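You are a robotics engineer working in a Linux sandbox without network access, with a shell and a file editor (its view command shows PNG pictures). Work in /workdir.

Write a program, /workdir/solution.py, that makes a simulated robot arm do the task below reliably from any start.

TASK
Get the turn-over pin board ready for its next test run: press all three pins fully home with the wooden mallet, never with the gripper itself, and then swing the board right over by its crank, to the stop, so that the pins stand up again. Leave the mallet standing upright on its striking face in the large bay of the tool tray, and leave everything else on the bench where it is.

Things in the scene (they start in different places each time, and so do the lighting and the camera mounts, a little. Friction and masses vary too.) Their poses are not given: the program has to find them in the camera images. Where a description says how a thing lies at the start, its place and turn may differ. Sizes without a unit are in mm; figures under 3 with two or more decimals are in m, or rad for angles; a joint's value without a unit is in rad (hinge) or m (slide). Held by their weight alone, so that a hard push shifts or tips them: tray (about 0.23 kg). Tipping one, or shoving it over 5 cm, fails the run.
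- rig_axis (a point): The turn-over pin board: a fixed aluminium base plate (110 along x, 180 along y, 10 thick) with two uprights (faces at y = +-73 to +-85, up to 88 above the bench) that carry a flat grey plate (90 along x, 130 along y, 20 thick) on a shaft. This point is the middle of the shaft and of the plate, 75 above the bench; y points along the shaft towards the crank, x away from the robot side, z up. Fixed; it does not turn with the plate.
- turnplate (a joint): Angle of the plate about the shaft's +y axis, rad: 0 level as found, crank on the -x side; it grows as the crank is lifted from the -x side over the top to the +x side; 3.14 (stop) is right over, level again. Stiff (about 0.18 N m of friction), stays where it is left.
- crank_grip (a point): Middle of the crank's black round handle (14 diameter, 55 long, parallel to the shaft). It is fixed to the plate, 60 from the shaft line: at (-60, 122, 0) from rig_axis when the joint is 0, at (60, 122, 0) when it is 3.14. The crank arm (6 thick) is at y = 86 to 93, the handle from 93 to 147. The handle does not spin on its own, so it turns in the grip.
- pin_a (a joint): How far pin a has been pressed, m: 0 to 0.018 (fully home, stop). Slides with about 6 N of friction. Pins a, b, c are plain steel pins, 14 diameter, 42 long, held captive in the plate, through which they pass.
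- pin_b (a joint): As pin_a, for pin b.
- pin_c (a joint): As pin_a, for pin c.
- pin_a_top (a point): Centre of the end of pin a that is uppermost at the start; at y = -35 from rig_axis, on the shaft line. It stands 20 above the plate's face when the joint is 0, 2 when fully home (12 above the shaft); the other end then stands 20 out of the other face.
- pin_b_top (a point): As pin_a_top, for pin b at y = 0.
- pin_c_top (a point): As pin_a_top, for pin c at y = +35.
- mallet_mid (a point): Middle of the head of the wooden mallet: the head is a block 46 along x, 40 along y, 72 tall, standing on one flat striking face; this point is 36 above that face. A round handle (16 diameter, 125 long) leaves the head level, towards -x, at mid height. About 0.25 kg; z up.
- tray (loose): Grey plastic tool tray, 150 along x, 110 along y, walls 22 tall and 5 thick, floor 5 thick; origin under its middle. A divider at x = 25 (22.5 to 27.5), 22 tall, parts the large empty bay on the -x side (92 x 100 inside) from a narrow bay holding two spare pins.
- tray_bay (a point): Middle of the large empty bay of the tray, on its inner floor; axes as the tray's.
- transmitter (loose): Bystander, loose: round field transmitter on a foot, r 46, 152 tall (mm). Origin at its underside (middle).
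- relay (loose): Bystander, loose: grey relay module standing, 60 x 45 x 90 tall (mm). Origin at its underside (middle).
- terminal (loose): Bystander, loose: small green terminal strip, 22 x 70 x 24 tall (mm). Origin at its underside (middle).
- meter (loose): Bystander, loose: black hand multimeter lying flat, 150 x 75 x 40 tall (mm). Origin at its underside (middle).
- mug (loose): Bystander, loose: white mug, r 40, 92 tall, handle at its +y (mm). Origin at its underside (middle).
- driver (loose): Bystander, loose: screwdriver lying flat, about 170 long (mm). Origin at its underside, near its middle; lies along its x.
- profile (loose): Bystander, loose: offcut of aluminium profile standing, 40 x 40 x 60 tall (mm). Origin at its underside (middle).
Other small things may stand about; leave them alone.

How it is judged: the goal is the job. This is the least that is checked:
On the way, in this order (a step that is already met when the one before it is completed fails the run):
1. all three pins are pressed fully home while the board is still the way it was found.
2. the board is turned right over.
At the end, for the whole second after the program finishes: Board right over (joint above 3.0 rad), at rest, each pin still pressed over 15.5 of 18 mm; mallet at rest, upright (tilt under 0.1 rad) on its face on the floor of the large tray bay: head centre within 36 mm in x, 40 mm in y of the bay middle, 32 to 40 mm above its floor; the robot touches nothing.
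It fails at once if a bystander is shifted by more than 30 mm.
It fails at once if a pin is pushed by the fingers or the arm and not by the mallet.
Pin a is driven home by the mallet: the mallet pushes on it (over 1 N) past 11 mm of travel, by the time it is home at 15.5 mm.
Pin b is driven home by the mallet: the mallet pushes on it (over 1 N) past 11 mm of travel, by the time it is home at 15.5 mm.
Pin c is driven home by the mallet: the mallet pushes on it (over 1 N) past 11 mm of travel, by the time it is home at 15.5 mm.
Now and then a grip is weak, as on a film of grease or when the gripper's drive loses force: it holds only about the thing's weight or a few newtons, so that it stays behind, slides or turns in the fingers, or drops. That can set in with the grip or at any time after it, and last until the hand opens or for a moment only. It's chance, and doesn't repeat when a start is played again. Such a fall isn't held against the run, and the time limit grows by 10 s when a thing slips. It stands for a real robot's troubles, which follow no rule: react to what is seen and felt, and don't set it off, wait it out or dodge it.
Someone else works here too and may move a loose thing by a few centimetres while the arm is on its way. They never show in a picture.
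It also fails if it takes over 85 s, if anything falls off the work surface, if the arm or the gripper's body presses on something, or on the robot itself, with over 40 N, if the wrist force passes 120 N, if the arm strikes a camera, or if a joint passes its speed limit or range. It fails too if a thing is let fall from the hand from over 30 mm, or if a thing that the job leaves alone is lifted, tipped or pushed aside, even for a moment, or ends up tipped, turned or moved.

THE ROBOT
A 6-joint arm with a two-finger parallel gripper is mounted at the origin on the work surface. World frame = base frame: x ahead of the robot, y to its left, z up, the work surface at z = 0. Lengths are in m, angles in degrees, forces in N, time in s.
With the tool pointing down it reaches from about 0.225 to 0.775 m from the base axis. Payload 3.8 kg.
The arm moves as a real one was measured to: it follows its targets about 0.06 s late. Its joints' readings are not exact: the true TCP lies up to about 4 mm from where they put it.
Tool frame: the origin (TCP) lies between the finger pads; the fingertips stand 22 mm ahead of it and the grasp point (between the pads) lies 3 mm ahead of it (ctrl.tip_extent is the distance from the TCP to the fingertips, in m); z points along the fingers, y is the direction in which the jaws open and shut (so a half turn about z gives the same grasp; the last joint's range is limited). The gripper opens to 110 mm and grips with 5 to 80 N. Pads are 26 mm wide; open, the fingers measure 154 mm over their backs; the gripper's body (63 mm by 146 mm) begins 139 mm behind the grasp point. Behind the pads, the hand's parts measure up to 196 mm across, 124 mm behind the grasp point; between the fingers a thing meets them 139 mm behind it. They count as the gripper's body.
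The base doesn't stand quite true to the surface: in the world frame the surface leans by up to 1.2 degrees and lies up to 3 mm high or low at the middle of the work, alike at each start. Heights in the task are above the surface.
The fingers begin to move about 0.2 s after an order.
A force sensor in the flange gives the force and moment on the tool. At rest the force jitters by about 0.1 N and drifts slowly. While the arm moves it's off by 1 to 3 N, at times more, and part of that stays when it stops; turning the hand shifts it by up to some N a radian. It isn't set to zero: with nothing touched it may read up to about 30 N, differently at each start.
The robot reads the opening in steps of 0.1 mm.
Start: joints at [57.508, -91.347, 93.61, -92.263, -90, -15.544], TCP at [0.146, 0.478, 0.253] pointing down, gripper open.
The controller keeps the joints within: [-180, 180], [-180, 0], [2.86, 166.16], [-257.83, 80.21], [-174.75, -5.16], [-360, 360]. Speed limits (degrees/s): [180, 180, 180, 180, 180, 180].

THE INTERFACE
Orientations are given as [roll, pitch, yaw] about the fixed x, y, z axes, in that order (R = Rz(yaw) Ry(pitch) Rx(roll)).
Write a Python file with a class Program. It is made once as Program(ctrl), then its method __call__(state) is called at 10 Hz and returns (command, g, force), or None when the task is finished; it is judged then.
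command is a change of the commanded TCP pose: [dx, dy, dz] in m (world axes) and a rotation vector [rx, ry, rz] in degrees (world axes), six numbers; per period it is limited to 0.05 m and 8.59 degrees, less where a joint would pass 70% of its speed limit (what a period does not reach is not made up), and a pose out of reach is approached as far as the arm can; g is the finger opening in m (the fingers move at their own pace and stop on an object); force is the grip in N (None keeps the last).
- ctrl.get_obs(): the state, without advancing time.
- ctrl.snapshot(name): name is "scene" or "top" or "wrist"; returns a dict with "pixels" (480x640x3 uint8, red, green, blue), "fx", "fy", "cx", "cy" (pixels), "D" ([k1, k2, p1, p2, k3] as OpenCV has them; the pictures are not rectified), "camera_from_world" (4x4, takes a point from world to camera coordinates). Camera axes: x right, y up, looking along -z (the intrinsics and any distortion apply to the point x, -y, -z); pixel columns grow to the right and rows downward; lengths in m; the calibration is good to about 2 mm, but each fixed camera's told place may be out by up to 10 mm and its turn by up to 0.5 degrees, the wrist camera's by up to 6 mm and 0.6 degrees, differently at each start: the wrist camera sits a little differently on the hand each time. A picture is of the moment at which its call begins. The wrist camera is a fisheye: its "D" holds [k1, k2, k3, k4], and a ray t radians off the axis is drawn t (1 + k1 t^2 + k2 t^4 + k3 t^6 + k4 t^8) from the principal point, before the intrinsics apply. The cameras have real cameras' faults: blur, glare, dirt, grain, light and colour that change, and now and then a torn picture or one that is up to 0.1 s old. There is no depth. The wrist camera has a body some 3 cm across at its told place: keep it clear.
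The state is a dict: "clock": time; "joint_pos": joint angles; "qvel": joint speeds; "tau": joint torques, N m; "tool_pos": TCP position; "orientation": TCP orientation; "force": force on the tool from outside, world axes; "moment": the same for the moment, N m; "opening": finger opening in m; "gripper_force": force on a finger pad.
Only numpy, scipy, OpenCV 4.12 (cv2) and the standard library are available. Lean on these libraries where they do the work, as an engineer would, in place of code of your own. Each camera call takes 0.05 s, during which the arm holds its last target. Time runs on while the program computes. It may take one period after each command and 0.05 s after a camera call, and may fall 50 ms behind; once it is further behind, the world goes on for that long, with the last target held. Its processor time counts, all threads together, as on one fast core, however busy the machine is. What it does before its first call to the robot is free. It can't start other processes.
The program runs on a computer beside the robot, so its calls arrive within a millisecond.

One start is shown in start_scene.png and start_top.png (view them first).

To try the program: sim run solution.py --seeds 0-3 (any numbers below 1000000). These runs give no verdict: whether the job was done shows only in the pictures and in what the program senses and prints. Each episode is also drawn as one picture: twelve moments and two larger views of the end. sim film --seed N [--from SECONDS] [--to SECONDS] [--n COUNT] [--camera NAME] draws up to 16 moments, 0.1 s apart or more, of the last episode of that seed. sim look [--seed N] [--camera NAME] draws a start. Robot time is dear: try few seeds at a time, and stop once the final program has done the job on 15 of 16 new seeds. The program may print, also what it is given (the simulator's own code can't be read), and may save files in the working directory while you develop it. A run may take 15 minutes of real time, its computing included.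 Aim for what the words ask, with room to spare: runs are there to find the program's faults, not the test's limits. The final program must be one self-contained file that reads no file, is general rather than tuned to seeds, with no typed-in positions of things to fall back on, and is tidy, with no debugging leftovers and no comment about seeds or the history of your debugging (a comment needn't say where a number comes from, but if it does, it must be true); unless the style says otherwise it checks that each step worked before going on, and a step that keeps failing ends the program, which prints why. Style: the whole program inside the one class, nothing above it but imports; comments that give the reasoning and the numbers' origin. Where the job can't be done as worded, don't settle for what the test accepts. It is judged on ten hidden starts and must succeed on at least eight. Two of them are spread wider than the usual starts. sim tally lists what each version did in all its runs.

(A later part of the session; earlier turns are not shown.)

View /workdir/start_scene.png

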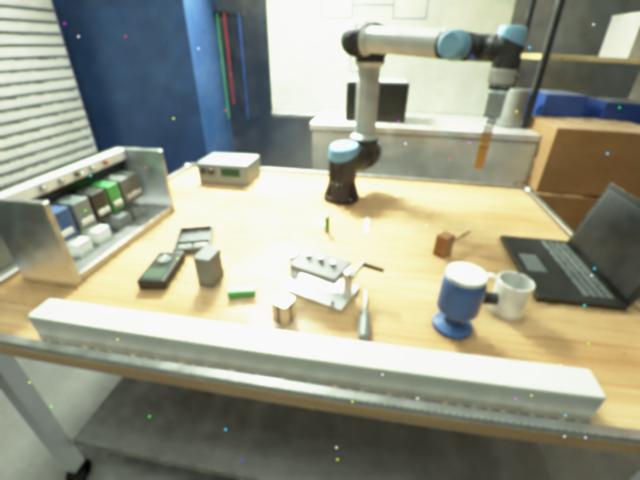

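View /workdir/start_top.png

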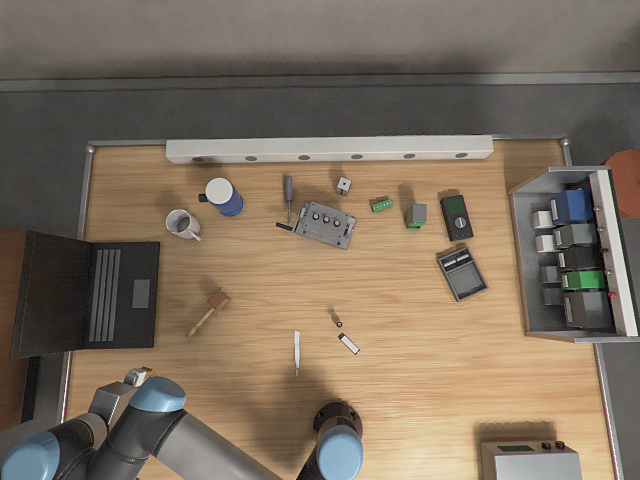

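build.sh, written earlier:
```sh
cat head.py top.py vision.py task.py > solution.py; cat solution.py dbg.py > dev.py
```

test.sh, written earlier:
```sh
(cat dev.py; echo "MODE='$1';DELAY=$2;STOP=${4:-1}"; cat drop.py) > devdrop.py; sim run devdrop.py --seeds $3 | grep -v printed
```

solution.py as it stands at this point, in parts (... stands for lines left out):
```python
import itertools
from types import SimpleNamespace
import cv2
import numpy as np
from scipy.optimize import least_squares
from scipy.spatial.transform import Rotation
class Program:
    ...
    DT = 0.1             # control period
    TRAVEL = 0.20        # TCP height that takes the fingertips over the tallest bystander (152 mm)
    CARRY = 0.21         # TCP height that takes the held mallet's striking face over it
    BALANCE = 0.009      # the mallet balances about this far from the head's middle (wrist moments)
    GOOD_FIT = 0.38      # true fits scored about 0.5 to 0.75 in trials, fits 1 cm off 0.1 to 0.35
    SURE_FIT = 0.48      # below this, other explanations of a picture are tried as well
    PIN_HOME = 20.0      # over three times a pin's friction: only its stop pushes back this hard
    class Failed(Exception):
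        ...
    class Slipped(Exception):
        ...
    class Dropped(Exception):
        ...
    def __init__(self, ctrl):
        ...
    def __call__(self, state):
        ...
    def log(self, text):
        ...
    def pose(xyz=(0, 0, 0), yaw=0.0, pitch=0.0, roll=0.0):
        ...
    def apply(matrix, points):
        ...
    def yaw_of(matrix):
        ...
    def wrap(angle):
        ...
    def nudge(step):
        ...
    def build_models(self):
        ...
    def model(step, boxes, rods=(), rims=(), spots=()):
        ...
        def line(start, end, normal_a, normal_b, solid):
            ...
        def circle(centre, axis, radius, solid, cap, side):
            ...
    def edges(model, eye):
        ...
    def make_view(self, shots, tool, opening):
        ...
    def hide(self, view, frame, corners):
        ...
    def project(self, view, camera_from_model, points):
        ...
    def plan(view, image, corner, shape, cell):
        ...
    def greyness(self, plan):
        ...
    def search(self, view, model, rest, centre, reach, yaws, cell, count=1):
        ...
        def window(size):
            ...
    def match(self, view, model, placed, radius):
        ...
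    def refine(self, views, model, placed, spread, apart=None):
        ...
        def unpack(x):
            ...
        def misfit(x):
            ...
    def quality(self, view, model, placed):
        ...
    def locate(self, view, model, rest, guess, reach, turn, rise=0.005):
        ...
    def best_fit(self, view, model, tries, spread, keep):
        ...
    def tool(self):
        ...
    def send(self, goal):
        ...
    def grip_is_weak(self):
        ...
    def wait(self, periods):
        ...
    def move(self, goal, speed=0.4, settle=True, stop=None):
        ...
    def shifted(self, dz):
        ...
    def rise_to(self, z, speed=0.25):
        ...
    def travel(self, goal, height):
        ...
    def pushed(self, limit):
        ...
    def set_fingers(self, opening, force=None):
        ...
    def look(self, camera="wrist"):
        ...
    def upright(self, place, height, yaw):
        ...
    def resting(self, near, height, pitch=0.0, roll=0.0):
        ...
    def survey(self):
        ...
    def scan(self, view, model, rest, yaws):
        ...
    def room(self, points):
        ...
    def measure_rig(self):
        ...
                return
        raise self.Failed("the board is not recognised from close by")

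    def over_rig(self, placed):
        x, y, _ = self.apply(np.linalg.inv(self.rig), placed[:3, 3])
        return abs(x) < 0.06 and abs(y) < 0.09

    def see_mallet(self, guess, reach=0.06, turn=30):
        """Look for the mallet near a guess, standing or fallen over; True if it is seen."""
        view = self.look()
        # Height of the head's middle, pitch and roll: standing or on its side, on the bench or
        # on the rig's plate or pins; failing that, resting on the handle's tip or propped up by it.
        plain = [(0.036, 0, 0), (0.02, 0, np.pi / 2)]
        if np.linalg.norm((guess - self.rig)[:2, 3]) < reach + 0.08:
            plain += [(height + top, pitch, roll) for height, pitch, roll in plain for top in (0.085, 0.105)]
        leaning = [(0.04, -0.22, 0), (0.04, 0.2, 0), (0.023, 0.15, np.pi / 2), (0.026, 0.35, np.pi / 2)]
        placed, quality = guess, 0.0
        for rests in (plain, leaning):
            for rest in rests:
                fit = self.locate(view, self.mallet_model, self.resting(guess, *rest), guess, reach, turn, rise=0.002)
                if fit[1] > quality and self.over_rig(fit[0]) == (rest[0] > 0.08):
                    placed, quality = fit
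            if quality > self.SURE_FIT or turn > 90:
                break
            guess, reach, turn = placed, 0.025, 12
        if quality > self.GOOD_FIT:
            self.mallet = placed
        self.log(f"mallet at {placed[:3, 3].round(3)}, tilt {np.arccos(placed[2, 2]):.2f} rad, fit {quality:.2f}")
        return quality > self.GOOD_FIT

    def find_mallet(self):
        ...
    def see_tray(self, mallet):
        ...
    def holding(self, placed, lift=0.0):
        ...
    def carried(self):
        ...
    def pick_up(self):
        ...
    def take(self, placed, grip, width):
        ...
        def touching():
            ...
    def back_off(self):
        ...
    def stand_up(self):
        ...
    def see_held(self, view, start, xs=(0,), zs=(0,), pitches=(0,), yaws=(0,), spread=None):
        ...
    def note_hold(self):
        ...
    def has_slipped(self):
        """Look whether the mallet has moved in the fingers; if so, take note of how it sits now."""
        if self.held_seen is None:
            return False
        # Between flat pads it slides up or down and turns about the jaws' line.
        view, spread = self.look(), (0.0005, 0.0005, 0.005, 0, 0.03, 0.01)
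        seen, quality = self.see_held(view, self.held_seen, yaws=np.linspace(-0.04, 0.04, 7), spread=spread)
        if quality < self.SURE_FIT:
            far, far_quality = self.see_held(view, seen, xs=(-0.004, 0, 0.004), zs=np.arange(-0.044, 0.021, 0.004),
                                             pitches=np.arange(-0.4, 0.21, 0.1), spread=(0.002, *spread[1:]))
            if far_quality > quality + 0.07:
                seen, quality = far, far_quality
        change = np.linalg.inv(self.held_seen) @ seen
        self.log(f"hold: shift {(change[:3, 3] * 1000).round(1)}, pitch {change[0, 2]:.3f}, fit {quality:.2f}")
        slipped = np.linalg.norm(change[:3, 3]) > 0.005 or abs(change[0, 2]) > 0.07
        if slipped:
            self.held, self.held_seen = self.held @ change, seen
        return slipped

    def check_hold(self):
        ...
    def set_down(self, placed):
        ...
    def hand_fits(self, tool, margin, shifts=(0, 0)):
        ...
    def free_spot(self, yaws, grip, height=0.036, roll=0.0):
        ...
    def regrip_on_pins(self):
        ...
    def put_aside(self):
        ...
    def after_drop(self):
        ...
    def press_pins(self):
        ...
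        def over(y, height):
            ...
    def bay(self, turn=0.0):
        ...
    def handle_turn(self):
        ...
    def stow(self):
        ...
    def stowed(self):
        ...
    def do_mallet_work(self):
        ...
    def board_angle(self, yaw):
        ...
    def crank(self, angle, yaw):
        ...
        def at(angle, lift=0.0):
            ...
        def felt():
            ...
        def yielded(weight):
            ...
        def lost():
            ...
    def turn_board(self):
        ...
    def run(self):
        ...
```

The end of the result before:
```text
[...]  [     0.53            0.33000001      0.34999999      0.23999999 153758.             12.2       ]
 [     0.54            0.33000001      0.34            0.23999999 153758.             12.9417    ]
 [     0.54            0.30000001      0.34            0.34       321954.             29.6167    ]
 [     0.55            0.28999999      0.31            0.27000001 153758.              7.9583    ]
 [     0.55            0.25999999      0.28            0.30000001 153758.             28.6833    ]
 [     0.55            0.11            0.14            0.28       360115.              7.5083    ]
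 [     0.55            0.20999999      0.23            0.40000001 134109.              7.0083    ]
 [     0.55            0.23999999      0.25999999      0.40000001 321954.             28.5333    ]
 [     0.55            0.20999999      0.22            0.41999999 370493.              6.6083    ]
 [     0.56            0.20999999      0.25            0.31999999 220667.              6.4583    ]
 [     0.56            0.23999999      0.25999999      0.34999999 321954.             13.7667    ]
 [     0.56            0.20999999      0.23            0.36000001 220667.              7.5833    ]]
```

```bash
cd /workdir; python3 - <<'E'
s=open('task.py').read()
s=s.replace("""                fit = self.locate(view, self.mallet_model, self.resting(guess, *rest), guess, reach, turn, rise=0.002)
                if fit[1] > quality and self.over_rig(fit[0]) == (rest[0] > 0.08):
                    placed, quality = fit
""","""                fit, score = self.locate(view, self.mallet_model, self.resting(guess, *rest), guess, reach, turn, 0.002)
                score -= 0.15 * self.wrong_colour(view, fit)
                if score > quality and self.over_rig(fit) == (rest[0] > 0.08):
                    placed, quality = fit, score
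""")
s=s.replace("""    def see_mallet(""","""    def wrong_colour(self, view, placed):
        \"\"\"0 if a mallet's head there is clearly redder than the bench, 1 if it is not at all.\"\"\"
        inside = list(itertools.product((-0.015, 0, 0.015), (-0.012, 0, 0.012), (-0.025, 0, 0.025)))
        pixels = self.project(view, view.camera @ placed, inside).astype(np.float32)
        head = cv2.remap(view.image, pixels[None], None, cv2.INTER_LINEAR)[..., 1]
        excess = np.median(head) - np.median(view.image[:250:4, ::4, 1])  # 0.12 or more in trials
        return np.clip((0.1 - excess) / 0.08, 0, 1)

    def see_mallet(""")
s=s.replace("""        self.log(f"hold: shift {(change[:3, 3] * 1000).round(1)}, pitch {change[0, 2]:.3f}, fit {quality:.2f}")
""","")
s=s.replace("""        if slipped:
""","""        if slipped:
            self.log(f"the mallet has moved {np.linalg.norm(change[:3, 3]) * 1000:.0f} mm in the fingers")
""")
open('task.py','w').write(s)
E
sh build.sh; sed -n '/ motion$/,$p' solution.py; sh test.sh drop 1.2 9
```

```text
    # ------------------------------------------------------------------ motion

    def tool(self):
        return self.pose(self.state["tool_pos"], *np.radians(self.state["orientation"])[::-1])

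    def send(self, goal):
        """Command one period's motion to the goal."""
        turn = Rotation.from_matrix(goal[:3, :3] @ self.target[:3, :3].T).as_rotvec(degrees=True)
        command = [*(goal[:3, 3] - self.target[:3, 3]), *turn]
        self.target = goal
        yield command, self.opening, self.grip_force
        if self.held is not None and self.state["opening"] < 0.6 * self.held_width:
            raise self.Dropped
        if self.watch_grip and self.grip_is_weak():
            raise self.Slipped

    def grip_is_weak(self):
        return self.state["gripper_force"] < 0.7 * self.grip_force

    def wait(self, periods):
        for _ in range(periods):
            yield from self.send(self.target)

    def move(self, goal, speed=0.4, settle=True, stop=None):
        """Move smoothly to a tool pose. Returns False if `stop()` came true on the way."""
        start = self.target
        a, b = start[:3, 3], goal[:3, 3]
        # Sweeping round the base keeps to the ring in which the work lies.
        polar = [np.array([np.hypot(*p[:2]), np.arctan2(p[1], p[0]), p[2]]) for p in (a, b)]
        sweep = polar[1][1] - polar[0][1]
        yaw, turn = self.yaw_of(start), self.wrap(self.yaw_of(goal) - self.yaw_of(start))
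        last_joint = np.radians(self.state["joint_pos"][5]) + sweep - turn
        if abs(last_joint) > np.radians(330):
            turn += 2 * np.pi * np.sign(last_joint)
        lean = Rotation.from_matrix(start[:3, :3].T @ (self.pose(yaw=-turn) @ goal)[:3, :3]).as_rotvec()
        # Rates stay under the controller's caps (86 deg/s for the tool, 126 for a joint).
        length = np.linalg.norm((polar[1] - polar[0]) * (1, max(polar[0][0], polar[1][0]), 1))
        cruise = max(length / speed, np.hypot(turn, np.linalg.norm(lean)) / 1.4,
                     abs(sweep - turn) / 1.9, abs(sweep) / 1.2)
        # With the mallet, a long sweep bows inwards, over the open bench instead of the bystanders.
        bow = 0 if self.held is None else np.clip((polar[0][0] + polar[1][0]) / 2 - 0.45, 0, 0.2 * abs(sweep))
        ramp = np.ones(int(np.clip(np.ceil(speed / 0.1), 1, 4)))
        shares = np.convolve(np.ones(max(1, int(np.ceil(cruise / self.DT)))), ramp)
        for t in np.cumsum(shares) / shares.sum():
            radius, bearing, z = polar[0] + t * (polar[1] - polar[0]) - (bow * np.sin(np.pi * t), 0, 0)
            step = self.pose(yaw=t * turn) @ start @ self.nudge([0, 0, 0, *(t * lean)])
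            step[:3, 3] = radius * np.cos(bearing), radius * np.sin(bearing), z
            yield from self.send(step)
            if stop and stop():
                return False
        if settle:
            yield from self.wait(2)
            # What the controller clipped is not made up, so carry on from where the arm really is.
            miss = np.linalg.inv(goal) @ self.tool()
            if np.linalg.norm(miss[:3, 3]) > 0.002 or np.trace(miss[:3, :3]) < 2.9997:
                yield from self.wait(2)
                self.target = self.tool()
                yield from self.move(goal, min(speed, 0.15), settle=False, stop=stop)
                yield from self.wait(2)
        return True

    def shifted(self, dz):
        return self.pose((0, 0, dz)) @ self.target

    def rise_to(self, z, speed=0.25):
        if z > self.target[2, 3] + 0.001:
            yield from self.move(self.shifted(z - self.target[2, 3]), speed, settle=False)

    def travel(self, goal, height):
        """Go up to a safe height, across, and down to the goal."""
        yield from self.rise_to(height)
        over = self.pose((0, 0, max(height - goal[2, 3], 0))) @ goal
        yield from self.move(over, 0.4 if self.held is None else 0.3, settle=goal[2, 3] >= height)
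        if goal[2, 3] < height:
            yield from self.move(goal, 0.2)

    def pushed(self, limit):
        """A test for an upward push of `limit` newtons more than is felt now."""
        zero = self.state["force"][2]
        return lambda: self.state["force"][2] - zero > limit

    def set_fingers(self, opening, force=None):
        """Order the fingers and wait until they have stopped."""
        self.opening, self.grip_force = opening, force or self.grip_force
        yield from self.wait(3)
        for _ in range(12):
            before = self.state["opening"]
            yield from self.wait(1)
            if abs(self.state["opening"] - before) < 0.001:
                break

    def look(self, camera="wrist"):
        return self.make_view([self.ctrl.snapshot(camera) for _ in range(3)], self.tool(), self.state["opening"])

    def upright(self, place, height, yaw):
        """A level pose `height` above the bench, whose plane is taken from the rig's."""
        normal, foot = self.rig[:3, 2], self.apply(self.rig, (0, 0, -0.075))
        z = foot[2] - normal[:2] @ (np.asarray(place[:2]) - foot[:2]) / normal[2]
        return self.pose((*place[:2], z + height), yaw)

    def resting(self, near, height, pitch=0.0, roll=0.0):
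        """The `rest` pose for a search: unturned, at its height over the bench there."""
        return self.pose((0, 0, self.upright(near[:3, 3], height, 0)[2, 3]), 0, pitch, roll)

    # ------------------------------------------------------------------ finding things

    def survey(self):
        """Find the three things roughly, and what else stands about, in the top camera."""
        view = self.look("top")
        facing = np.radians(np.arange(-78, 79, 3))  # rig and tray have their x away from the robot
        self.rig = self.scan(view, self.board_model, self.pose((0, 0, 0.075)), facing)[0][1]
        self.tray = self.scan(view, self.tray_model, np.eye(4), facing)[0][1]
        self.mallet_guesses = [placed for _, placed in self.scan(
            view, self.mallet_model, self.pose((0, 0, 0.036)), np.radians(np.arange(0, 360, 3)))]
        self.stood = self.mallet_guesses[0]
        self.toppled_from = self.stood[:2, 3]
        # Distance to the nearest thing that is grey or darker than a shadow, on a 5 mm grid.
        plan = self.plan(view, view.image, (0, -0.8, 0.03), (200, 320), 0.005)
        bench = (self.greyness(plan) < 0.35) & (plan[..., 0] > np.median(plan[..., 0]) - 0.7)
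        self.clutter = cv2.distanceTransform(bench.astype(np.uint8), cv2.DIST_L2, 5) * 0.005

    def scan(self, view, model, rest, yaws):
        """Search all of the bench that the arm can work on."""
        return self.search(view, model, rest, (0.49, 0), np.array([0.29, 0.56]), yaws, 0.003, count=3)

    def room(self, points):
        """Least free distance around a row of points (or around each of several rows)."""
        cells = np.clip(((points[..., :2] + (0, 0.8)) / 0.005).astype(int), 0, (199, 319))
        return self.clutter[cells[..., 0], cells[..., 1]].min(-1)

    def measure_rig(self):
        """Look at the board twice, a quarter turn apart, which also calibrates the wrist camera."""
        first = self.yaw_of(self.rig) - np.pi / 2
        towards = np.sign(self.wrap(self.yaw_of(self.mallet_guesses[0]) - first)) or 1
        views, fits = [], []
        for quarter in range(4):
            yaw = first + towards * quarter * np.pi / 2
            yield from self.travel(self.pose((*self.rig[:2, 3], self.TRAVEL), yaw) @ self.down, self.TRAVEL)
            view = self.look()
            placed, quality = self.locate(view, self.board_model, self.pose((0, 0, 0.075)), self.rig, 0.035, 9)
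            if quality > self.GOOD_FIT:
                views.append(view)
                fits.append(placed)
            if len(views) == 2:
                self.rig, quality = self.refine(
                    views, self.board_model, fits[0], (0.005, 0.005, 0.005, 0.015, 0.015, 0.05), apart=fits)
                self.log(f"board at {self.rig[:3, 3].round(4)}, fit {quality:.2f}")
                return
        raise self.Failed("the board is not recognised from close by")

    def over_rig(self, placed):
        x, y, _ = self.apply(np.linalg.inv(self.rig), placed[:3, 3])
        return abs(x) < 0.06 and abs(y) < 0.09

    def wrong_colour(self, view, placed):
        """0 if a mallet's head there is clearly redder than the bench, 1 if it is not at all."""
        inside = list(itertools.product((-0.015, 0, 0.015), (-0.012, 0, 0.012), (-0.025, 0, 0.025)))
        pixels = self.project(view, view.camera @ placed, inside).astype(np.float32)
        head = cv2.remap(view.image, pixels[None], None, cv2.INTER_LINEAR)[..., 1]
        excess = np.median(head) - np.median(view.image[:250:4, ::4, 1])  # 0.12 or more in trials
        return np.clip((0.1 - excess) / 0.08, 0, 1)

    def see_mallet(self, guess, reach=0.06, turn=30):
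        """Look for the mallet near a guess, standing or fallen over; True if it is seen."""
        view = self.look()
        # Height of the head's middle, pitch and roll: standing or on its side, on the bench or
        # on the rig's plate or pins; failing that, resting on the handle's tip or propped up by it.
        plain = [(0.036, 0, 0), (0.02, 0, np.pi / 2)]
        if np.linalg.norm((guess - self.rig)[:2, 3]) < reach + 0.08:
            plain += [(height + top, pitch, roll) for height, pitch, roll in plain for top in (0.085, 0.105)]
        leaning = [(0.04, -0.22, 0), (0.04, 0.2, 0), (0.023, 0.15, np.pi / 2), (0.026, 0.35, np.pi / 2)]
        placed, quality = guess, 0.0
        for rests in (plain, leaning):
            for rest in rests:
                fit, score = self.locate(view, self.mallet_model, self.resting(guess, *rest), guess, reach, turn, 0.002)
                score -= 0.15 * self.wrong_colour(view, fit)
                if score > quality and self.over_rig(fit) == (rest[0] > 0.08):
                    placed, quality = fit, score
            if quality > self.SURE_FIT or turn > 90:
                break
            guess, reach, turn = placed, 0.025, 12
        if quality > self.GOOD_FIT:
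            self.mallet = placed
        self.log(f"mallet at {placed[:3, 3].round(3)}, tilt {np.arccos(placed[2, 2]):.2f} rad, fit {quality:.2f}")
        return quality > self.GOOD_FIT

    def find_mallet(self):
        """Go over each likely place until the wrist camera sees the mallet there."""
        self.opening = 0.11
        for _ in range(2):
            for guess in self.mallet_guesses:
                height = self.TRAVEL + 0.05 * self.dropped  # a fallen mallet may have bounced away
                yield from self.travel(self.pose((*guess[:2, 3], height), self.yaw_of(guess)) @ self.down, height)
                if (not self.dropped and self.see_mallet(guess)) or self.see_mallet(guess, 0.13, 180):
                    self.dropped = False
                    return
            yield from self.travel(self.parked, self.TRAVEL)
            view, yaws = self.look("top"), np.radians(np.arange(0, 360, 3))
            found = [pair for rest in (self.pose((0, 0, 0.036)), self.pose((0, 0, 0.02), roll=np.pi / 2))
                     for pair in self.scan(view, self.mallet_model, rest, yaws)]
            self.mallet_guesses = [placed for _, placed in sorted(found, key=lambda pair: -pair[0])[:3]]
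        raise self.Failed("the mallet is not found")

    def see_tray(self, mallet):
        """Look for the tray near where it was, past the mallet at the given pose; True if it is seen."""
        view = self.look()
        for solid in self.mallet_model.solids:
            self.hide(view, mallet, list(itertools.product(*solid.T)))
        placed, quality = self.locate(view, self.tray_model, self.resting(self.tray, 0), self.tray, 0.06, 24)
        if quality > self.SURE_FIT:
            self.tray = placed
        self.log(f"tray at {placed[:3, 3].round(3)}, fit {quality:.2f}")
        return quality > self.SURE_FIT

    # ------------------------------------------------------------------ holding the mallet

    def holding(self, placed, lift=0.0):
        """The tool pose that puts the held mallet at the given pose, or `lift` above it."""
        return self.pose((0, 0, lift)) @ placed @ np.linalg.inv(self.held)

    def carried(self):
        return self.tool() @ self.held

    def pick_up(self):
        """Grip the head from above, with the handle under the wrist camera; True if that worked."""
        # The pads sit over the balance point and reach 49 mm down the head: a long way to slide,
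        # with the fingertips still 23 mm short of the striking face.
        grip = self.pose((-self.BALANCE, 0, 0.009)) @ self.down
        for _ in range(3):
            before = self.mallet
            self.opening = 0.04 + self.spare
            yield from self.move(self.pose(before[:3, 3] + (0, 0, 0.08), self.yaw_of(before)) @ grip, 0.2)
            if not self.see_mallet(before):  # it may have been moved while the arm came
                return False
            if np.linalg.norm((self.mallet - before)[:2, 3]) < 0.008:
                break
        if self.mallet[2, 2] < 0.7:
            yield from self.stand_up()
            return False
        level = self.pose(self.mallet[:3, 3], self.yaw_of(self.mallet))
        self.toppled_from = level[:2, 3]
        if self.over_rig(level):  # fallen onto the rig: keep the fingertips well above the pins
            grip = self.pose((0, 0, 0.012)) @ grip
        else:
            self.stood = level
        if not (yield from self.take(level if self.mallet[2, 2] > np.cos(0.1) else self.mallet, grip, 0.04)):
            return False
        self.note_hold()
        # Try the grip while a fall would still be harmless.
        yield from self.move(self.holding(level, 0.02), 0.1)
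        self.check_hold()
        return True

    def take(self, placed, grip, width):
        """Go in to a grip on the mallet and close on a head of that width; True if it is held."""
        goal, zero = placed @ grip, self.state["force"].copy()

        def touching():
            return np.linalg.norm(self.state["force"] - zero) > 9

        if (yield from self.move(goal @ self.pose((0, 0, -0.012)), 0.08, settle=False, stop=touching)):
            yield from self.move(goal, 0.03, settle=False, stop=touching)
        yield from self.wait(1)
        if touching():  # ease off; if the fingertips only grazed the bench, the grip is still good
            yield from self.move(self.tool() @ self.pose((0, 0, -0.002)), 0.05, settle=False)
        if np.linalg.norm((self.target - goal)[:3, 3]) < 0.007:
            grip = np.linalg.inv(placed) @ self.target
            yield from self.set_fingers(0, 50)
            if abs(self.state["opening"] - width) < 0.005:
                self.held, self.held_seen, self.held_width = np.linalg.inv(grip), None, width
                self.watch_grip = True
                return True
            yield from self.set_fingers(width + self.spare)
        self.log("the grip on the mallet missed")
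< truncated lines 275-367 >
...rn False
        self.mallet, self.held, self.watch_grip = self.carried(), None, False
        self.mallet_guesses = [self.mallet]
        yield from self.set_fingers(self.state["opening"] + 0.022)
        yield from self.back_off()
        return True

    # ------------------------------------------------------------------ when the grip fails

    def hand_fits(self, tool, margin, shifts=(0, 0)):
        """Whether the hand, at a tool pose moved by each of the shifts, has room and is in easy reach."""
        axis = self.apply(tool, [(0, 0, -d) for d in (0.04, 0.1, 0.16, 0.22, 0.37)])  # ends at the arm's wrist
        axis = np.asarray(shifts)[..., None, :] + axis[:, :2]
        radii = np.linalg.norm(axis, axis=-1)
        return ((self.room(axis[..., :4, :]) > margin) & (self.room(axis[..., 4:, :]) > 0)
                & (radii.min(-1) > 0.2 + margin) & (radii.max(-1) < 0.8 - margin))

    def free_spot(self, yaws, grip, height=0.036, roll=0.0):
        """The nearest pose to put the held mallet in, with room for it and for the hand in a grip."""
        now = self.carried()
        steps = np.array(list(itertools.product(np.arange(-0.5, 0.51, 0.02), repeat=2)))
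        spots = now[:2, 3] + steps
        least, best = np.inf, self.upright(self.stood[:2, 3], height, self.yaw_of(self.stood))
        for yaw in yaws:
            turned = self.pose(yaw=yaw, roll=roll)
            handle = spots[:, None] + self.apply(turned, [(-d, 0, 0) for d in np.arange(0, 0.16, 0.02)])[:, :2]
            free = (self.room(handle) > 0.04) & (self.room(handle[:, :1]) > 0.08) & self.hand_fits(turned @ grip, 0.08, spots)
            cost = np.where(free, np.hypot(*steps.T) + 0.1 * abs(self.wrap(yaw - self.yaw_of(now))), np.inf)
            if cost.min() < least:
                least, best = cost.min(), self.upright(spots[cost.argmin()], height, yaw)
        return best @ self.pose(roll=roll)

    def regrip_on_pins(self):
        """Rest the mallet on the pins below it, and open and close the fingers around it."""
        _, y, z = self.apply(np.linalg.inv(self.rig), self.carried()[:3, 3])
        raised = any(abs(pin - y) < 0.028 for pin in self.pins_left)  # half the head and half a pin
        gap = z - 0.036 - (0.03 if raised else 0.012)
        if gap > 0.002:
            yield from self.move(self.shifted(-gap), 0.06, settle=False, stop=self.pushed(12))
        elif not self.grip_is_weak():  # a stroke that did not take: ease off before opening
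            yield from self.move(self.shifted(0.002), 0.06, settle=False)
        self.opening = 0.048  # the fingers stay close enough to keep it from falling sideways
        yield from self.wait(3)
        yield from self.set_fingers(0)
        yield from self.wait(2)

    def put_aside(self):
        """Stand a slipping mallet down at once, on the nearest safe place, to be gripped afresh."""
        self.watch_grip = False
        now = self.carried()
        x, y, _ = self.apply(np.linalg.inv(self.rig), now[:3, 3])
        if abs(x) < 0.008 and abs(y) < 0.055 and self.held_seen is not None:
            yield from self.regrip_on_pins()
            self.has_slipped()
        if now[2, 2] < 0.7:  # still on its side: lay it back where it was
            place = self.mallet
        else:
            places = [self.stood, self.free_spot([self.yaw_of(now)], np.linalg.inv(self.held))]
            if not self.pins_left:
                places.append(self.bay(self.handle_turn()))
            place = min(places, key=lambda p: np.linalg.norm((p - now)[:2, 3]))
        if np.linalg.norm((now - place)[:2, 3]) > 0.025:
            yield from self.travel(self.holding(place, 0.05), self.CARRY)
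        elif now[2, 3] > place[2, 3] + 0.06:
            yield from self.move(self.holding(place, 0.05), 0.25)
        for _ in range(3):
            self.has_slipped()  # how far down the fingers it hangs by now
            if (yield from self.set_down(place)):
                return
        raise self.Failed("the slipping mallet cannot be set down")

    def after_drop(self):
        self.log("the mallet has dropped")
        self.mallet, self.held, self.watch_grip = self.carried(), None, False
        self.mallet_guesses, self.toppled_from, self.dropped = [self.mallet], self.mallet[:2, 3], True
        # The shut fingertips may rest on it: opening them there would topple it.
        yield from self.rise_to(max(self.target[2, 3] + 0.02, self.TRAVEL))

    # ------------------------------------------------------------------ pins and tray

    def press_pins(self):
        """Press each pin with the head until its stop is felt."""
        # The handle lies along the shaft, away from the crank, so the fingers stand to either side
        # of the row of pins, and the head overhangs only towards pins that are already down.
        def over(y, height):
            point = self.apply(self.rig, (0, y + self.BALANCE, height + 0.036))
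            return self.holding(self.pose(point, self.yaw_of(self.rig) + np.pi / 2))

        clear, home = 0.043, 0.012  # heights over the shaft: 13 mm above a raised pin, and a pin home
        yield from self.travel(over(self.pins_left[0], clear), self.CARRY)
        self.check_hold()
        for y in list(self.pins_left):
            yield from self.move(over(y, clear), 0.15)
            at_stop = self.pushed(self.PIN_HOME)
            free = yield from self.move(over(y, home + 0.005), 0.025, settle=False, stop=at_stop)
            if free:
                free = yield from self.move(over(y, home - 0.011), 0.01, settle=False, stop=at_stop)
            short = self.state["tool_pos"][2] - over(y, home)[2, 3]
            if free:  # the head is sliding up between the fingers
                raise self.Slipped
            if short < 0.011:  # a pin stuck at the top would end the stroke 18 mm early
                self.pins_left.remove(y)
            self.log(f"pin at y = {y * 1000:+.0f} mm: stop felt {short * 1000:+.1f} mm from the expected height")
            yield from self.move(over(y, clear), 0.1)
            if self.has_slipped() or y in self.pins_left:
                raise self.Slipped
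            self.held = self.held @ self.pose((0, 0, -short))  # touch tells the face's height best

    def bay(self, turn=0.0):
        """The mallet's pose in the middle of the large bay."""
        return self.pose(self.apply(self.tray, (-0.024, 0, 0.041)), self.yaw_of(self.tray) + turn)

    def handle_turn(self):
        """The handle goes over the near wall, towards the robot, unless something stands there."""
        return max(np.radians([0, 30, -30, 60, -60]),
                   key=lambda turn: min(self.room(self.apply(self.bay(turn), [(-0.13, 0, 0), (-0.15, 0, 0)])), 0.04))

    def stow(self):
        """Stand the mallet in the large bay."""
        turn, height = self.handle_turn(), self.CARRY
        for lift in (0.16, 0.04, 0.04, 0.04, 0.04):
            # Look from high up and again from low down, since the tray may be moved meanwhile;
            # a little beyond the bay's middle, the mallet hides less of the tray.
            yield from self.travel(self.holding(self.bay(turn) @ self.pose((0.012, 0, 0)), lift), height)
            height, before = 0, self.tray
            seen = self.see_tray(self.carried())
            if lift < 0.1 and seen and np.linalg.norm((self.tray - before)[:2, 3]) < 0.01:
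                self.has_slipped()  # if so, it is set down as it hangs now
                if (yield from self.set_down(self.bay(turn))):
                    return
        raise self.Failed("the mallet cannot be lowered into the tray")

    def stowed(self):
        """Whether the mallet, just seen, stands upright and well inside the bay."""
        if np.linalg.norm((self.mallet - self.bay())[:2, 3]) > 0.06 or self.mallet[2, 2] < np.cos(0.08):
            return False
        self.see_tray(self.mallet)
        x, y, z = self.apply(np.linalg.inv(self.bay()), self.mallet[:3, 3])
        return max(abs(x), abs(y)) < 0.018 and abs(z) < 0.011

    def do_mallet_work(self):
        for _ in range(8):
            # Having just let go from above, the hand is already where it can see the mallet.
            over_it = self.mallet is not None and not self.dropped and self.target[2, 2] < -0.95
            if not (over_it and self.see_mallet(self.mallet)):
                yield from self.find_mallet()
            if not self.pins_left and self.stowed():
                self.log("the mallet stands in the bay")
                return
            try:
                try:
                    if (yield from self.pick_up()):
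                        if self.pins_left:
                            yield from self.press_pins()
                        yield from self.stow()
                except self.Slipped:
                    self.log("the grip on the mallet is failing; taking a new one")
                    yield from self.put_aside()
            except self.Dropped:
                yield from self.after_drop()
        raise self.Failed("the mallet keeps slipping or missing the tray")

    # ------------------------------------------------------------------ the crank

    def board_angle(self, yaw):
        """Look at the board from above and fit the plate's angle."""
        point = self.apply(self.rig, (0, 0.02, 0))
        yield from self.travel(self.pose((*point[:2], self.TRAVEL), yaw) @ self.down, self.TRAVEL)
        for _ in range(3):
            view = self.look()
            tries = [self.rig @ self.pose(pitch=angle) for angle in np.linspace(0, np.pi, 91)]
            placed, quality = self.best_fit(view, self.pressed_model, tries, (0.001, 0.002, 0.001, 0.003, 0.1, 0.005), keep=6)
            turned = np.linalg.inv(self.rig) @ placed
            angle = self.wrap(np.arctan2(turned[0, 2], turned[0, 0]) - np.pi / 2) + np.pi / 2
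            self.log(f"board at {angle:.2f} rad, fit {quality:.2f}")
            if quality > self.GOOD_FIT:
                return angle
        raise self.Failed("the board's angle cannot be seen")

    def crank(self, angle, yaw):
        """Grip the handle from above and lead it along its arc; True if the stop is felt."""
        across = self.rig[:3, 0]
        start = angle
        give = 0.0  # how far the hand has yielded along the jaws' line

        def at(angle, lift=0.0):
            # The handle (radius 7 mm) rolls down the pads as it is lifted and back up as it is
            # lowered, so the hand starts 5 mm deep and rides that much higher than the arc.
            roll = 0.008 * (np.sin(angle) - np.sin(start)) - 0.005
            point = self.apply(self.rig, (give - 0.06 * np.cos(angle), 0.122, 0.06 * np.sin(angle) + roll + lift))
            return self.pose(point, yaw) @ self.down

        self.opening = 0.05
        yield from self.move(at(angle, max(0.045, 0.11 - 0.06 * np.sin(angle))), 0.25, settle=False)
        yield from self.move(at(angle, 0.04), 0.2)
        if not (yield from self.move(at(angle), 0.07, stop=self.pushed(10))):
            return False
        zero = self.state["force"].copy()

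        def felt():
            return self.state["force"] - zero

        def yielded(weight):
            push = felt() @ across
            return weight * np.clip(0.00004 * (push - np.clip(push, -3, 3)), -0.0007, 0.0007)

        def lost():
            return self.grip_is_weak() or not 0.009 < self.state["opening"] < 0.02 or np.linalg.norm(felt()) > 50

        # A light grip, as the handle has to turn between the pads.
        yield from self.set_fingers(0, 15)
        for _ in range(3):
            give += yielded(1)
            yield from self.send(at(angle))
        for now in np.linspace(angle, np.pi, int(abs(np.pi - angle) / 0.075) + 2)[1:]:
            # Near the ends of the arc a push along the jaws' line is a misfit, not the load.
            give += yielded(np.cos(now) ** 4)
            yield from self.send(at(now))
            if lost():
                self.log("the grip on the crank is failing; taking a new one")
                return False
        # The handle rolls a little on the pads, so go on down until the stop pushes back.
        for depth in np.arange(0.001, 0.016, 0.001):
            give += yielded(1)
            yield from self.send(at(np.pi, -depth))
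            if felt()[2] > 14:
                return True
        return False

    def turn_board(self):
        # The jaws close across the shaft; of the two yaws that allow it, take the nearer.
        yaw = min((self.yaw_of(self.rig) + side * np.pi / 2 for side in (1, -1)),
                  key=lambda y: abs(self.wrap(y - self.yaw_of(self.target))))
        self.opening = 0.11  # out of the camera's way
        angle = yield from self.board_angle(yaw)
        for _ in range(4):
            at_stop = yield from self.crank(angle, yaw)
            yield from self.set_fingers(0.05)
            yield from self.rise_to(self.TRAVEL - 0.02)
            self.opening = 0.11
            angle = yield from self.board_angle(yaw)
            if angle > (3.05 if at_stop else 3.1):
                return
        raise self.Failed("the board does not come right over")

    def run(self):
        self.target = self.parked = self.tool()
        self.survey()
        yield from self.measure_rig()
        yield from self.do_mallet_work()
        yield from self.turn_board()
        self.log("done")
seed 9: ran (63.74 s, 7.54 s of it while the program computed)
  peaks (forces smoothed over 0.04 s; joint_speed as a share of its limit): {'wrist_N': 115.84, 'joint_speed': 0.6}; upsets: ['mallet was moved 22 mm at 6.3 s']
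    tag 321182
      5.1 s  board at [ 0.5866 -0.0349  0.0717], fit 0.58
      6.8 s  mallet at [0.461 0.308 0.036], tilt 0.01 rad, fit 0.54
      7.9 s  mallet at [0.461 0.31  0.037], tilt 0.01 rad, fit 0.60
    TEST drop 12.975
     13.7 s  the mallet has dropped
     15.1 s  mallet at [ 0.606 -0.012  0.119], tilt 0.01 rad, fit 0.34
     21.9 s  mallet at [ 0.602 -0.013  0.118], tilt 0.02 rad, fit 0.42
     23.4 s  mallet at [ 0.598 -0.003  0.1  ], tilt 1.57 rad, fit 0.44
     24.9 s  mallet at [0.596 0.005 0.101], tilt 1.57 rad, fit 0.46
     24.9 s  the mallet lies on its side in a tight place; moving it into the open
     29.1 s  the grip on the mallet missed
     30.0 s  mallet at [0.645 0.01  0.033], tilt 0.00 rad, fit 0.38
     32.1 s  mallet at [ 0.691 -0.004  0.014], tilt 1.57 rad, fit 0.57
     33.7 s  mallet at [ 0.691 -0.003  0.013], tilt 1.57 rad, fit 0.55
     33.7 s  the mallet lies on its side in a tight place; moving it into the open
     43.5 s  mallet at [0.39  0.138 0.018], tilt 1.57 rad, fit 0.57
     44.3 s  mallet at [0.391 0.138 0.018], tilt 1.57 rad, fit 0.58
     44.3 s  the mallet lies on its side; standing it up
     58.1 s  mallet at [0.411 0.154 0.034], tilt 0.00 rad, fit 0.62
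     59.1 s  mallet at [0.41  0.154 0.034], tilt 0.00 rad, fit 0.63
    Stopped at 62.4 s: test over
seed 9 drawn, picture: /workdir/pics/film_55_9.png
1 run
```

```bash
cd /workdir; cat > t10.py <<'E'
import pickle,numpy as np
exec(open('solution.py').read())
tr,pics,rig,tray=pickle.load(open('data/r321182.pk','rb')); p=Program(None); p.rig=rig; ims=[]
for t,s,tl,op,me,held in pics:
    if 14<t<25.5 and len(s['D'])==4:
        p.mount_error=me; v=p.make_view([s]*3,tl,op); im=s['pixels'][...,::-1].copy(); g=p.pose((.604,-.012,.12),p.yaw_of(rig)+1.57)
        best=None
        for rest in ((.121,0,0),(.141,0,0),(.105,0,1.57),(.125,0,1.57),(.125,0,.3),(.125,0,-.3),(.125,0,.6),(.125,0,-.6),(.125,-.2,0)):
            T,q=p.locate(v,p.mallet_model,p.resting(g,*rest),g,.05,30,.002); print(round(t,1),rest,p.apply(np.linalg.inv(rig),T[:3,3]).round(3),round(q,2),p.wrong_colour(v,T))
            if best is None or q>best[1]: best=T,q
        fr=v.camera@best[0]; P,_=p.edges(p.mallet_model,np.linalg.inv(fr)[:3,3])
        for u in p.project(v,fr,P): im[int(u[1]),min(int(u[0]),639)]=(0,0,255)
        ims.append(cv2.resize(im[:400,230:450],None,fx=2,fy=2))
cv2.imwrite('m.png',np.hstack(ims))
E
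python3 t10.py
```

View /workdir/m.png

```text
15.1 (0.121, 0, 0) [0.021 0.02  0.047] 0.35 0.0
15.1 (0.141, 0, 0) [0.022 0.015 0.067] 0.4 0.0
15.1 (0.105, 0, 1.57) [0.017 0.032 0.025] 0.42 0.0
15.1 (0.125, 0, 1.57) [0.036 0.025 0.053] 0.41 0.0
15.1 (0.125, 0, 0.3) [0.019 0.02  0.051] 0.39 0.0
15.1 (0.125, 0, -0.3) [0.034 0.021 0.05 ] 0.34 0.0
15.1 (0.125, 0, 0.6) [ 0.064 -0.026  0.05 ] 0.23 0.56523615
15.1 (0.125, 0, -0.6) [ 0.062 -0.026  0.05 ] 0.26 0.42296398
15.1 (0.125, -0.2, 0) [0.018 0.027 0.05 ] 0.54 0.0
21.9 (0.121, 0, 0) [0.019 0.019 0.046] 0.43 0.0
21.9 (0.141, 0, 0) [0.068 0.065 0.065] 0.33 0.7188388
21.9 (0.105, 0, 1.57) [0.013 0.035 0.03 ] 0.4 1.0
21.9 (0.125, 0, 1.57) [0.018 0.024 0.051] 0.39 1.0
21.9 (0.125, 0, 0.3) [0.019 0.019 0.051] 0.42 0.0
21.9 (0.125, 0, -0.3) [0.018 0.021 0.049] 0.38 0.0
21.9 (0.125, 0, 0.6) [0.072 0.062 0.049] 0.27 0.75135016
21.9 (0.125, 0, -0.6) [0.074 0.058 0.05 ] 0.23 0.715688
21.9 (0.125, -0.2, 0) [0.018 0.027 0.051] 0.55 0.0
23.4 (0.121, 0, 0) [0.022 0.02  0.047] 0.36 0.0
23.4 (0.141, 0, 0) [0.061 0.061 0.066] 0.42 0.6426913
23.4 (0.105, 0, 1.57) [0.016 0.03  0.03 ] 0.46 0.17753254
23.4 (0.125, 0, 1.57) [0.016 0.027 0.043] 0.45 0.44705802
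23.4 (0.125, 0, 0.3) [0.021 0.019 0.051] 0.31 0.0
23.4 (0.125, 0, -0.3) [0.031 0.02  0.05 ] 0.32 0.0
23.4 (0.125, 0, 0.6) [0.063 0.062 0.049] 0.28 0.85761297
23.4 (0.125, 0, -0.6) [0.064 0.053 0.049] 0.3 1.0
23.4 (0.125, -0.2, 0) [0.021 0.027 0.049] 0.39 0.0
24.9 (0.121, 0, 0) [0.022 0.023 0.046] 0.35 0.0
24.9 (0.141, 0, 0) [0.023 0.015 0.065] 0.33 0.0
24.9 (0.105, 0, 1.57) [0.015 0.038 0.028] 0.46 0.0
24.9 (0.125, 0, 1.57) [0.057 0.059 0.051] 0.27 0.0
24.9 (0.125, 0, 0.3) [0.019 0.02  0.052] 0.37 0.0
24.9 (0.125, 0, -0.3) [0.069 0.062 0.05 ] 0.27 0.0
24.9 (0.125, 0, 0.6) [0.064 0.059 0.051] 0.28 0.0
24.9 (0.125, 0, -0.6) [0.064 0.054 0.049] 0.25 0.0
24.9 (0.125, -0.2, 0) [0.021 0.029 0.049] 0.46 0.0
```

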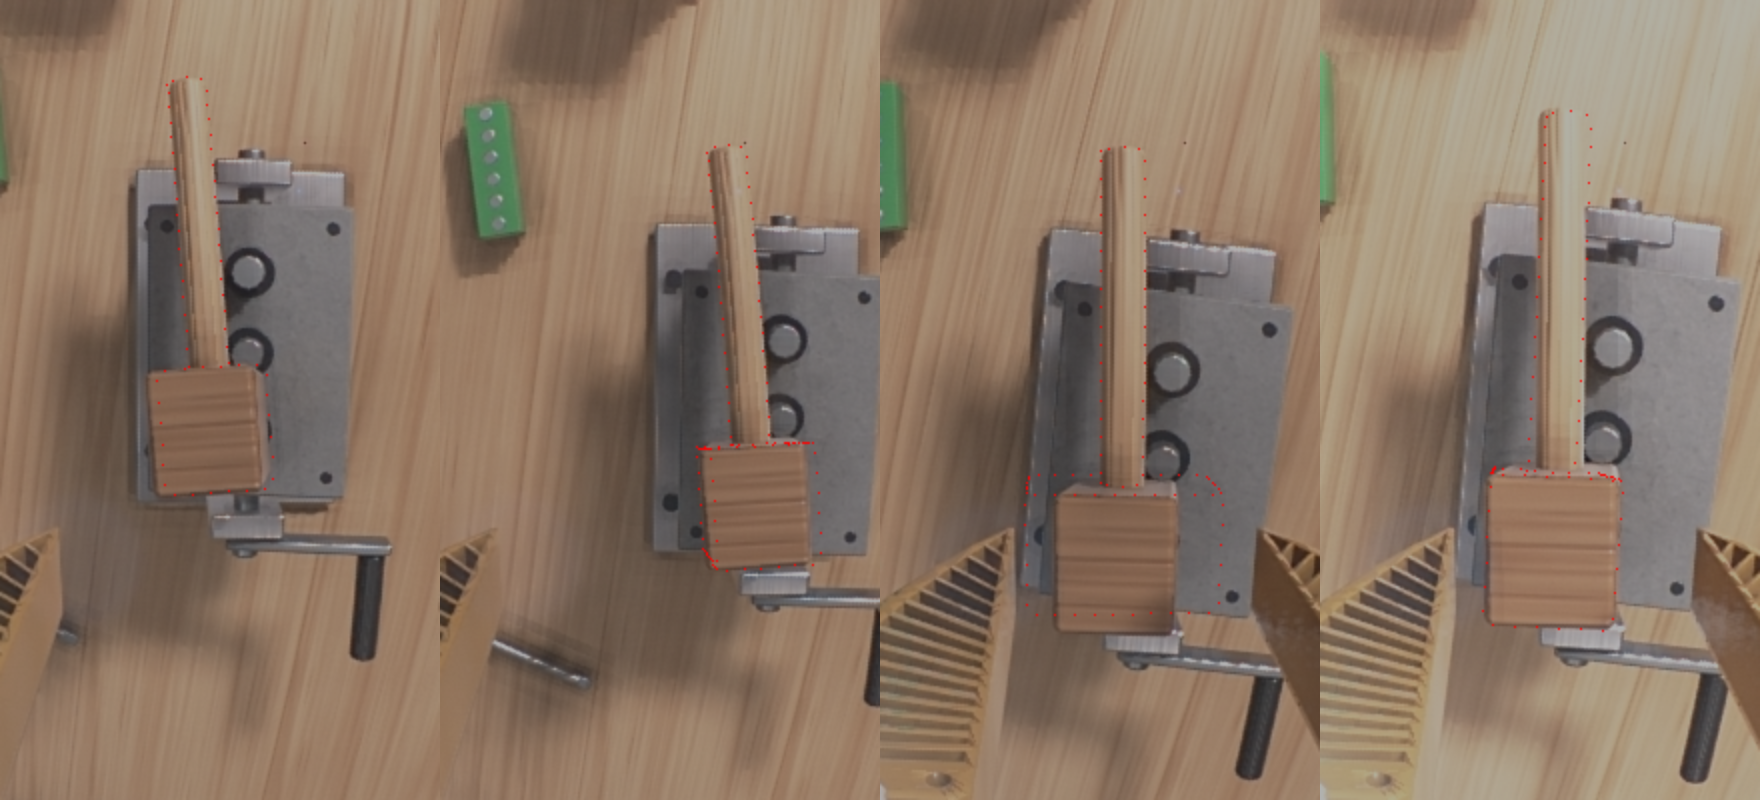

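```bash
cd /workdir; python3 - <<'E'
s=open('task.py').read()
a=s.index("    def see_mallet("); b=s.index("    def find_mallet")
s=s[:a]+'''    def see_mallet(self, guess, reach=0.06, turn=30):
        """Look for the mallet near a guess, standing or fallen; returns the fit's quality, 0 if unseen."""
        view = self.look()
        # Height of the head's middle, pitch and roll: standing or on its side; failing that,
        # resting on the handle's tip or propped up by it. Near the rig, also on its plate or pins.
        plain = [(0.036, 0, 0), (0.02, 0, np.pi / 2)]
        leaning = [(0.04, -0.22, 0), (0.04, 0.2, 0), (0.023, 0.15, np.pi / 2), (0.026, 0.35, np.pi / 2)]
        if np.linalg.norm((guess - self.rig)[:2, 3]) < reach + 0.08:
            plain += [(0.121, 0, 0), (0.141, 0, 0), (0.107, 0, np.pi / 2)]
            leaning += [(0.125, pitch, roll) for pitch in (0, -0.22) for roll in (-0.2, 0, 0.2)]
        placed, quality = guess, 0.0
        for rests in (plain, leaning):
            for rest in rests:
                fit, score = self.locate(view, self.mallet_model, self.resting(guess, *rest), guess, reach, turn, 0.002)
                score -= 0.15 * self.wrong_colour(view, fit)
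                if score > quality and self.over_rig(fit) == (rest[0] > 0.08):
                    placed, quality = fit, score
            if quality > self.SURE_FIT:
                break
            guess, reach, turn = placed, 0.025, 12
        self.log(f"mallet at {placed[:3, 3].round(3)}, tilt {np.arccos(placed[2, 2]):.2f} rad, fit {quality:.2f}")
        if quality < self.GOOD_FIT:
            return 0.0
        self.mallet = placed
        return quality

'''+s[b:]
s=s.replace("""            if not self.see_mallet(before):  # it may have been moved while the arm came
                return False
            if np.linalg.norm((self.mallet - before)[:2, 3]) < 0.008:
                break
        if self.mallet[2, 2] < 0.7:
""","""            quality = self.see_mallet(before)  # it may have been moved while the arm came
            if not quality:
                return False
            if np.linalg.norm((self.mallet - before)[:2, 3]) < 0.008:
                break
        fallen = self.mallet[2, 2] < 0.7
        if (fallen or self.over_rig(self.mallet)) and quality < self.SURE_FIT:
            return False  # too doubtful a picture to reach into
        if fallen:
""")
s=s.replace("        yaw, turn = self.yaw_of(start), self.wrap(","        turn = self.wrap(")
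s=s.replace("close on a head of that width","close on a part of that width")
s=s.replace("""            yield from self.move(self.pose(before[:3, 3] + (0, 0, 0.08), self.yaw_of(before)) @ grip, 0.2)
""","""            yield from self.move(self.pose(before[:3, 3] + (0, 0, 0.08), self.yaw_of(before)) @ grip, 0.2)
""")
s=s.replace("the mallet keeps slipping or missing the tray","the mallet could not be gripped, kept in the hand and stood in the tray in eight tries")
s=s.replace("""    def do_mallet_work(self):
""","""    def do_mallet_work(self):
        \"\"\"Press the pins and stow the mallet, going back to picking it up whenever that goes wrong.\"\"\"
""")
s=s.replace("""    def turn_board(self):
""","""    def turn_board(self):
        \"\"\"Crank until the camera shows the board right over, with its pins standing up.\"\"\"
""")
open('task.py','w').write(s)
E
sh build.sh; sh test.sh drop 1.2 9; sh test.sh soft 26.3 2 0
```

```text
seed 9: ran (22.92 s, 4.33 s of it while the program computed)
  peaks (forces smoothed over 0.04 s; joint_speed as a share of its limit): {'wrist_N': 110.43, 'joint_speed': 0.58}; upsets: ['mallet was moved 22 mm at 6.4 s']
    tag 321182
      5.0 s  board at [ 0.5865 -0.035   0.0727], fit 0.57
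      6.9 s  mallet at [0.461 0.309 0.037], tilt 0.01 rad, fit 0.53
      8.0 s  mallet at [0.461 0.31  0.038], tilt 0.01 rad, fit 0.59
    TEST drop 12.9667
     13.7 s  the mallet has dropped
     15.1 s  mallet at [ 0.604 -0.004  0.12 ], tilt 0.28 rad, fit 0.60
     17.7 s  mallet at [ 0.604 -0.005  0.121], tilt 0.27 rad, fit 0.59
    Stopped at 21.6 s: test over
seed 9 drawn, picture: /workdir/pics/film_56_9.png
1 run
seed 2: ran (51.13 s, 1.48 s of it while the program computed)
  peaks (forces smoothed over 0.04 s; joint_speed as a share of its limit): {'wrist_N': 19.01, 'joint_speed': 0.52}; upsets: ['mallet was moved 19 mm at 5.8 s']
    tag 432595
      4.8 s  board at [ 0.4567 -0.0391  0.0702], fit 0.58
      6.3 s  mallet at [ 0.527 -0.302  0.026], tilt 0.01 rad, fit 0.60
      7.4 s  mallet at [ 0.527 -0.302  0.025], tilt 0.00 rad, fit 0.59
     16.2 s  pin at y = +35 mm: stop felt -1.1 mm from the expected height
     19.4 s  pin at y = +0 mm: stop felt -0.1 mm from the expected height
     22.6 s  pin at y = -35 mm: stop felt -0.1 mm from the expected height
     26.4 s  tray at [0.577 0.385 0.002], fit 0.66
     27.4 s  tray at [0.576 0.385 0.003], fit 0.62
     30.9 s  mallet at [0.554 0.392 0.039], tilt 0.02 rad, fit 0.62
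     30.9 s  tray at [0.576 0.385 0.002], fit 0.66
     30.9 s  the mallet stands in the bay
     33.6 s  board at -0.00 rad, fit 0.58
    TEST soft 37.5167
     37.6 s  the grip on the crank is failing; taking a new one
     39.9 s  board at 0.51 rad, fit 0.62
     49.6 s  board at 3.13 rad, fit 0.59
     49.6 s  done
seed 2 drawn, picture: /workdir/pics/film_57_2.png
1 run
```

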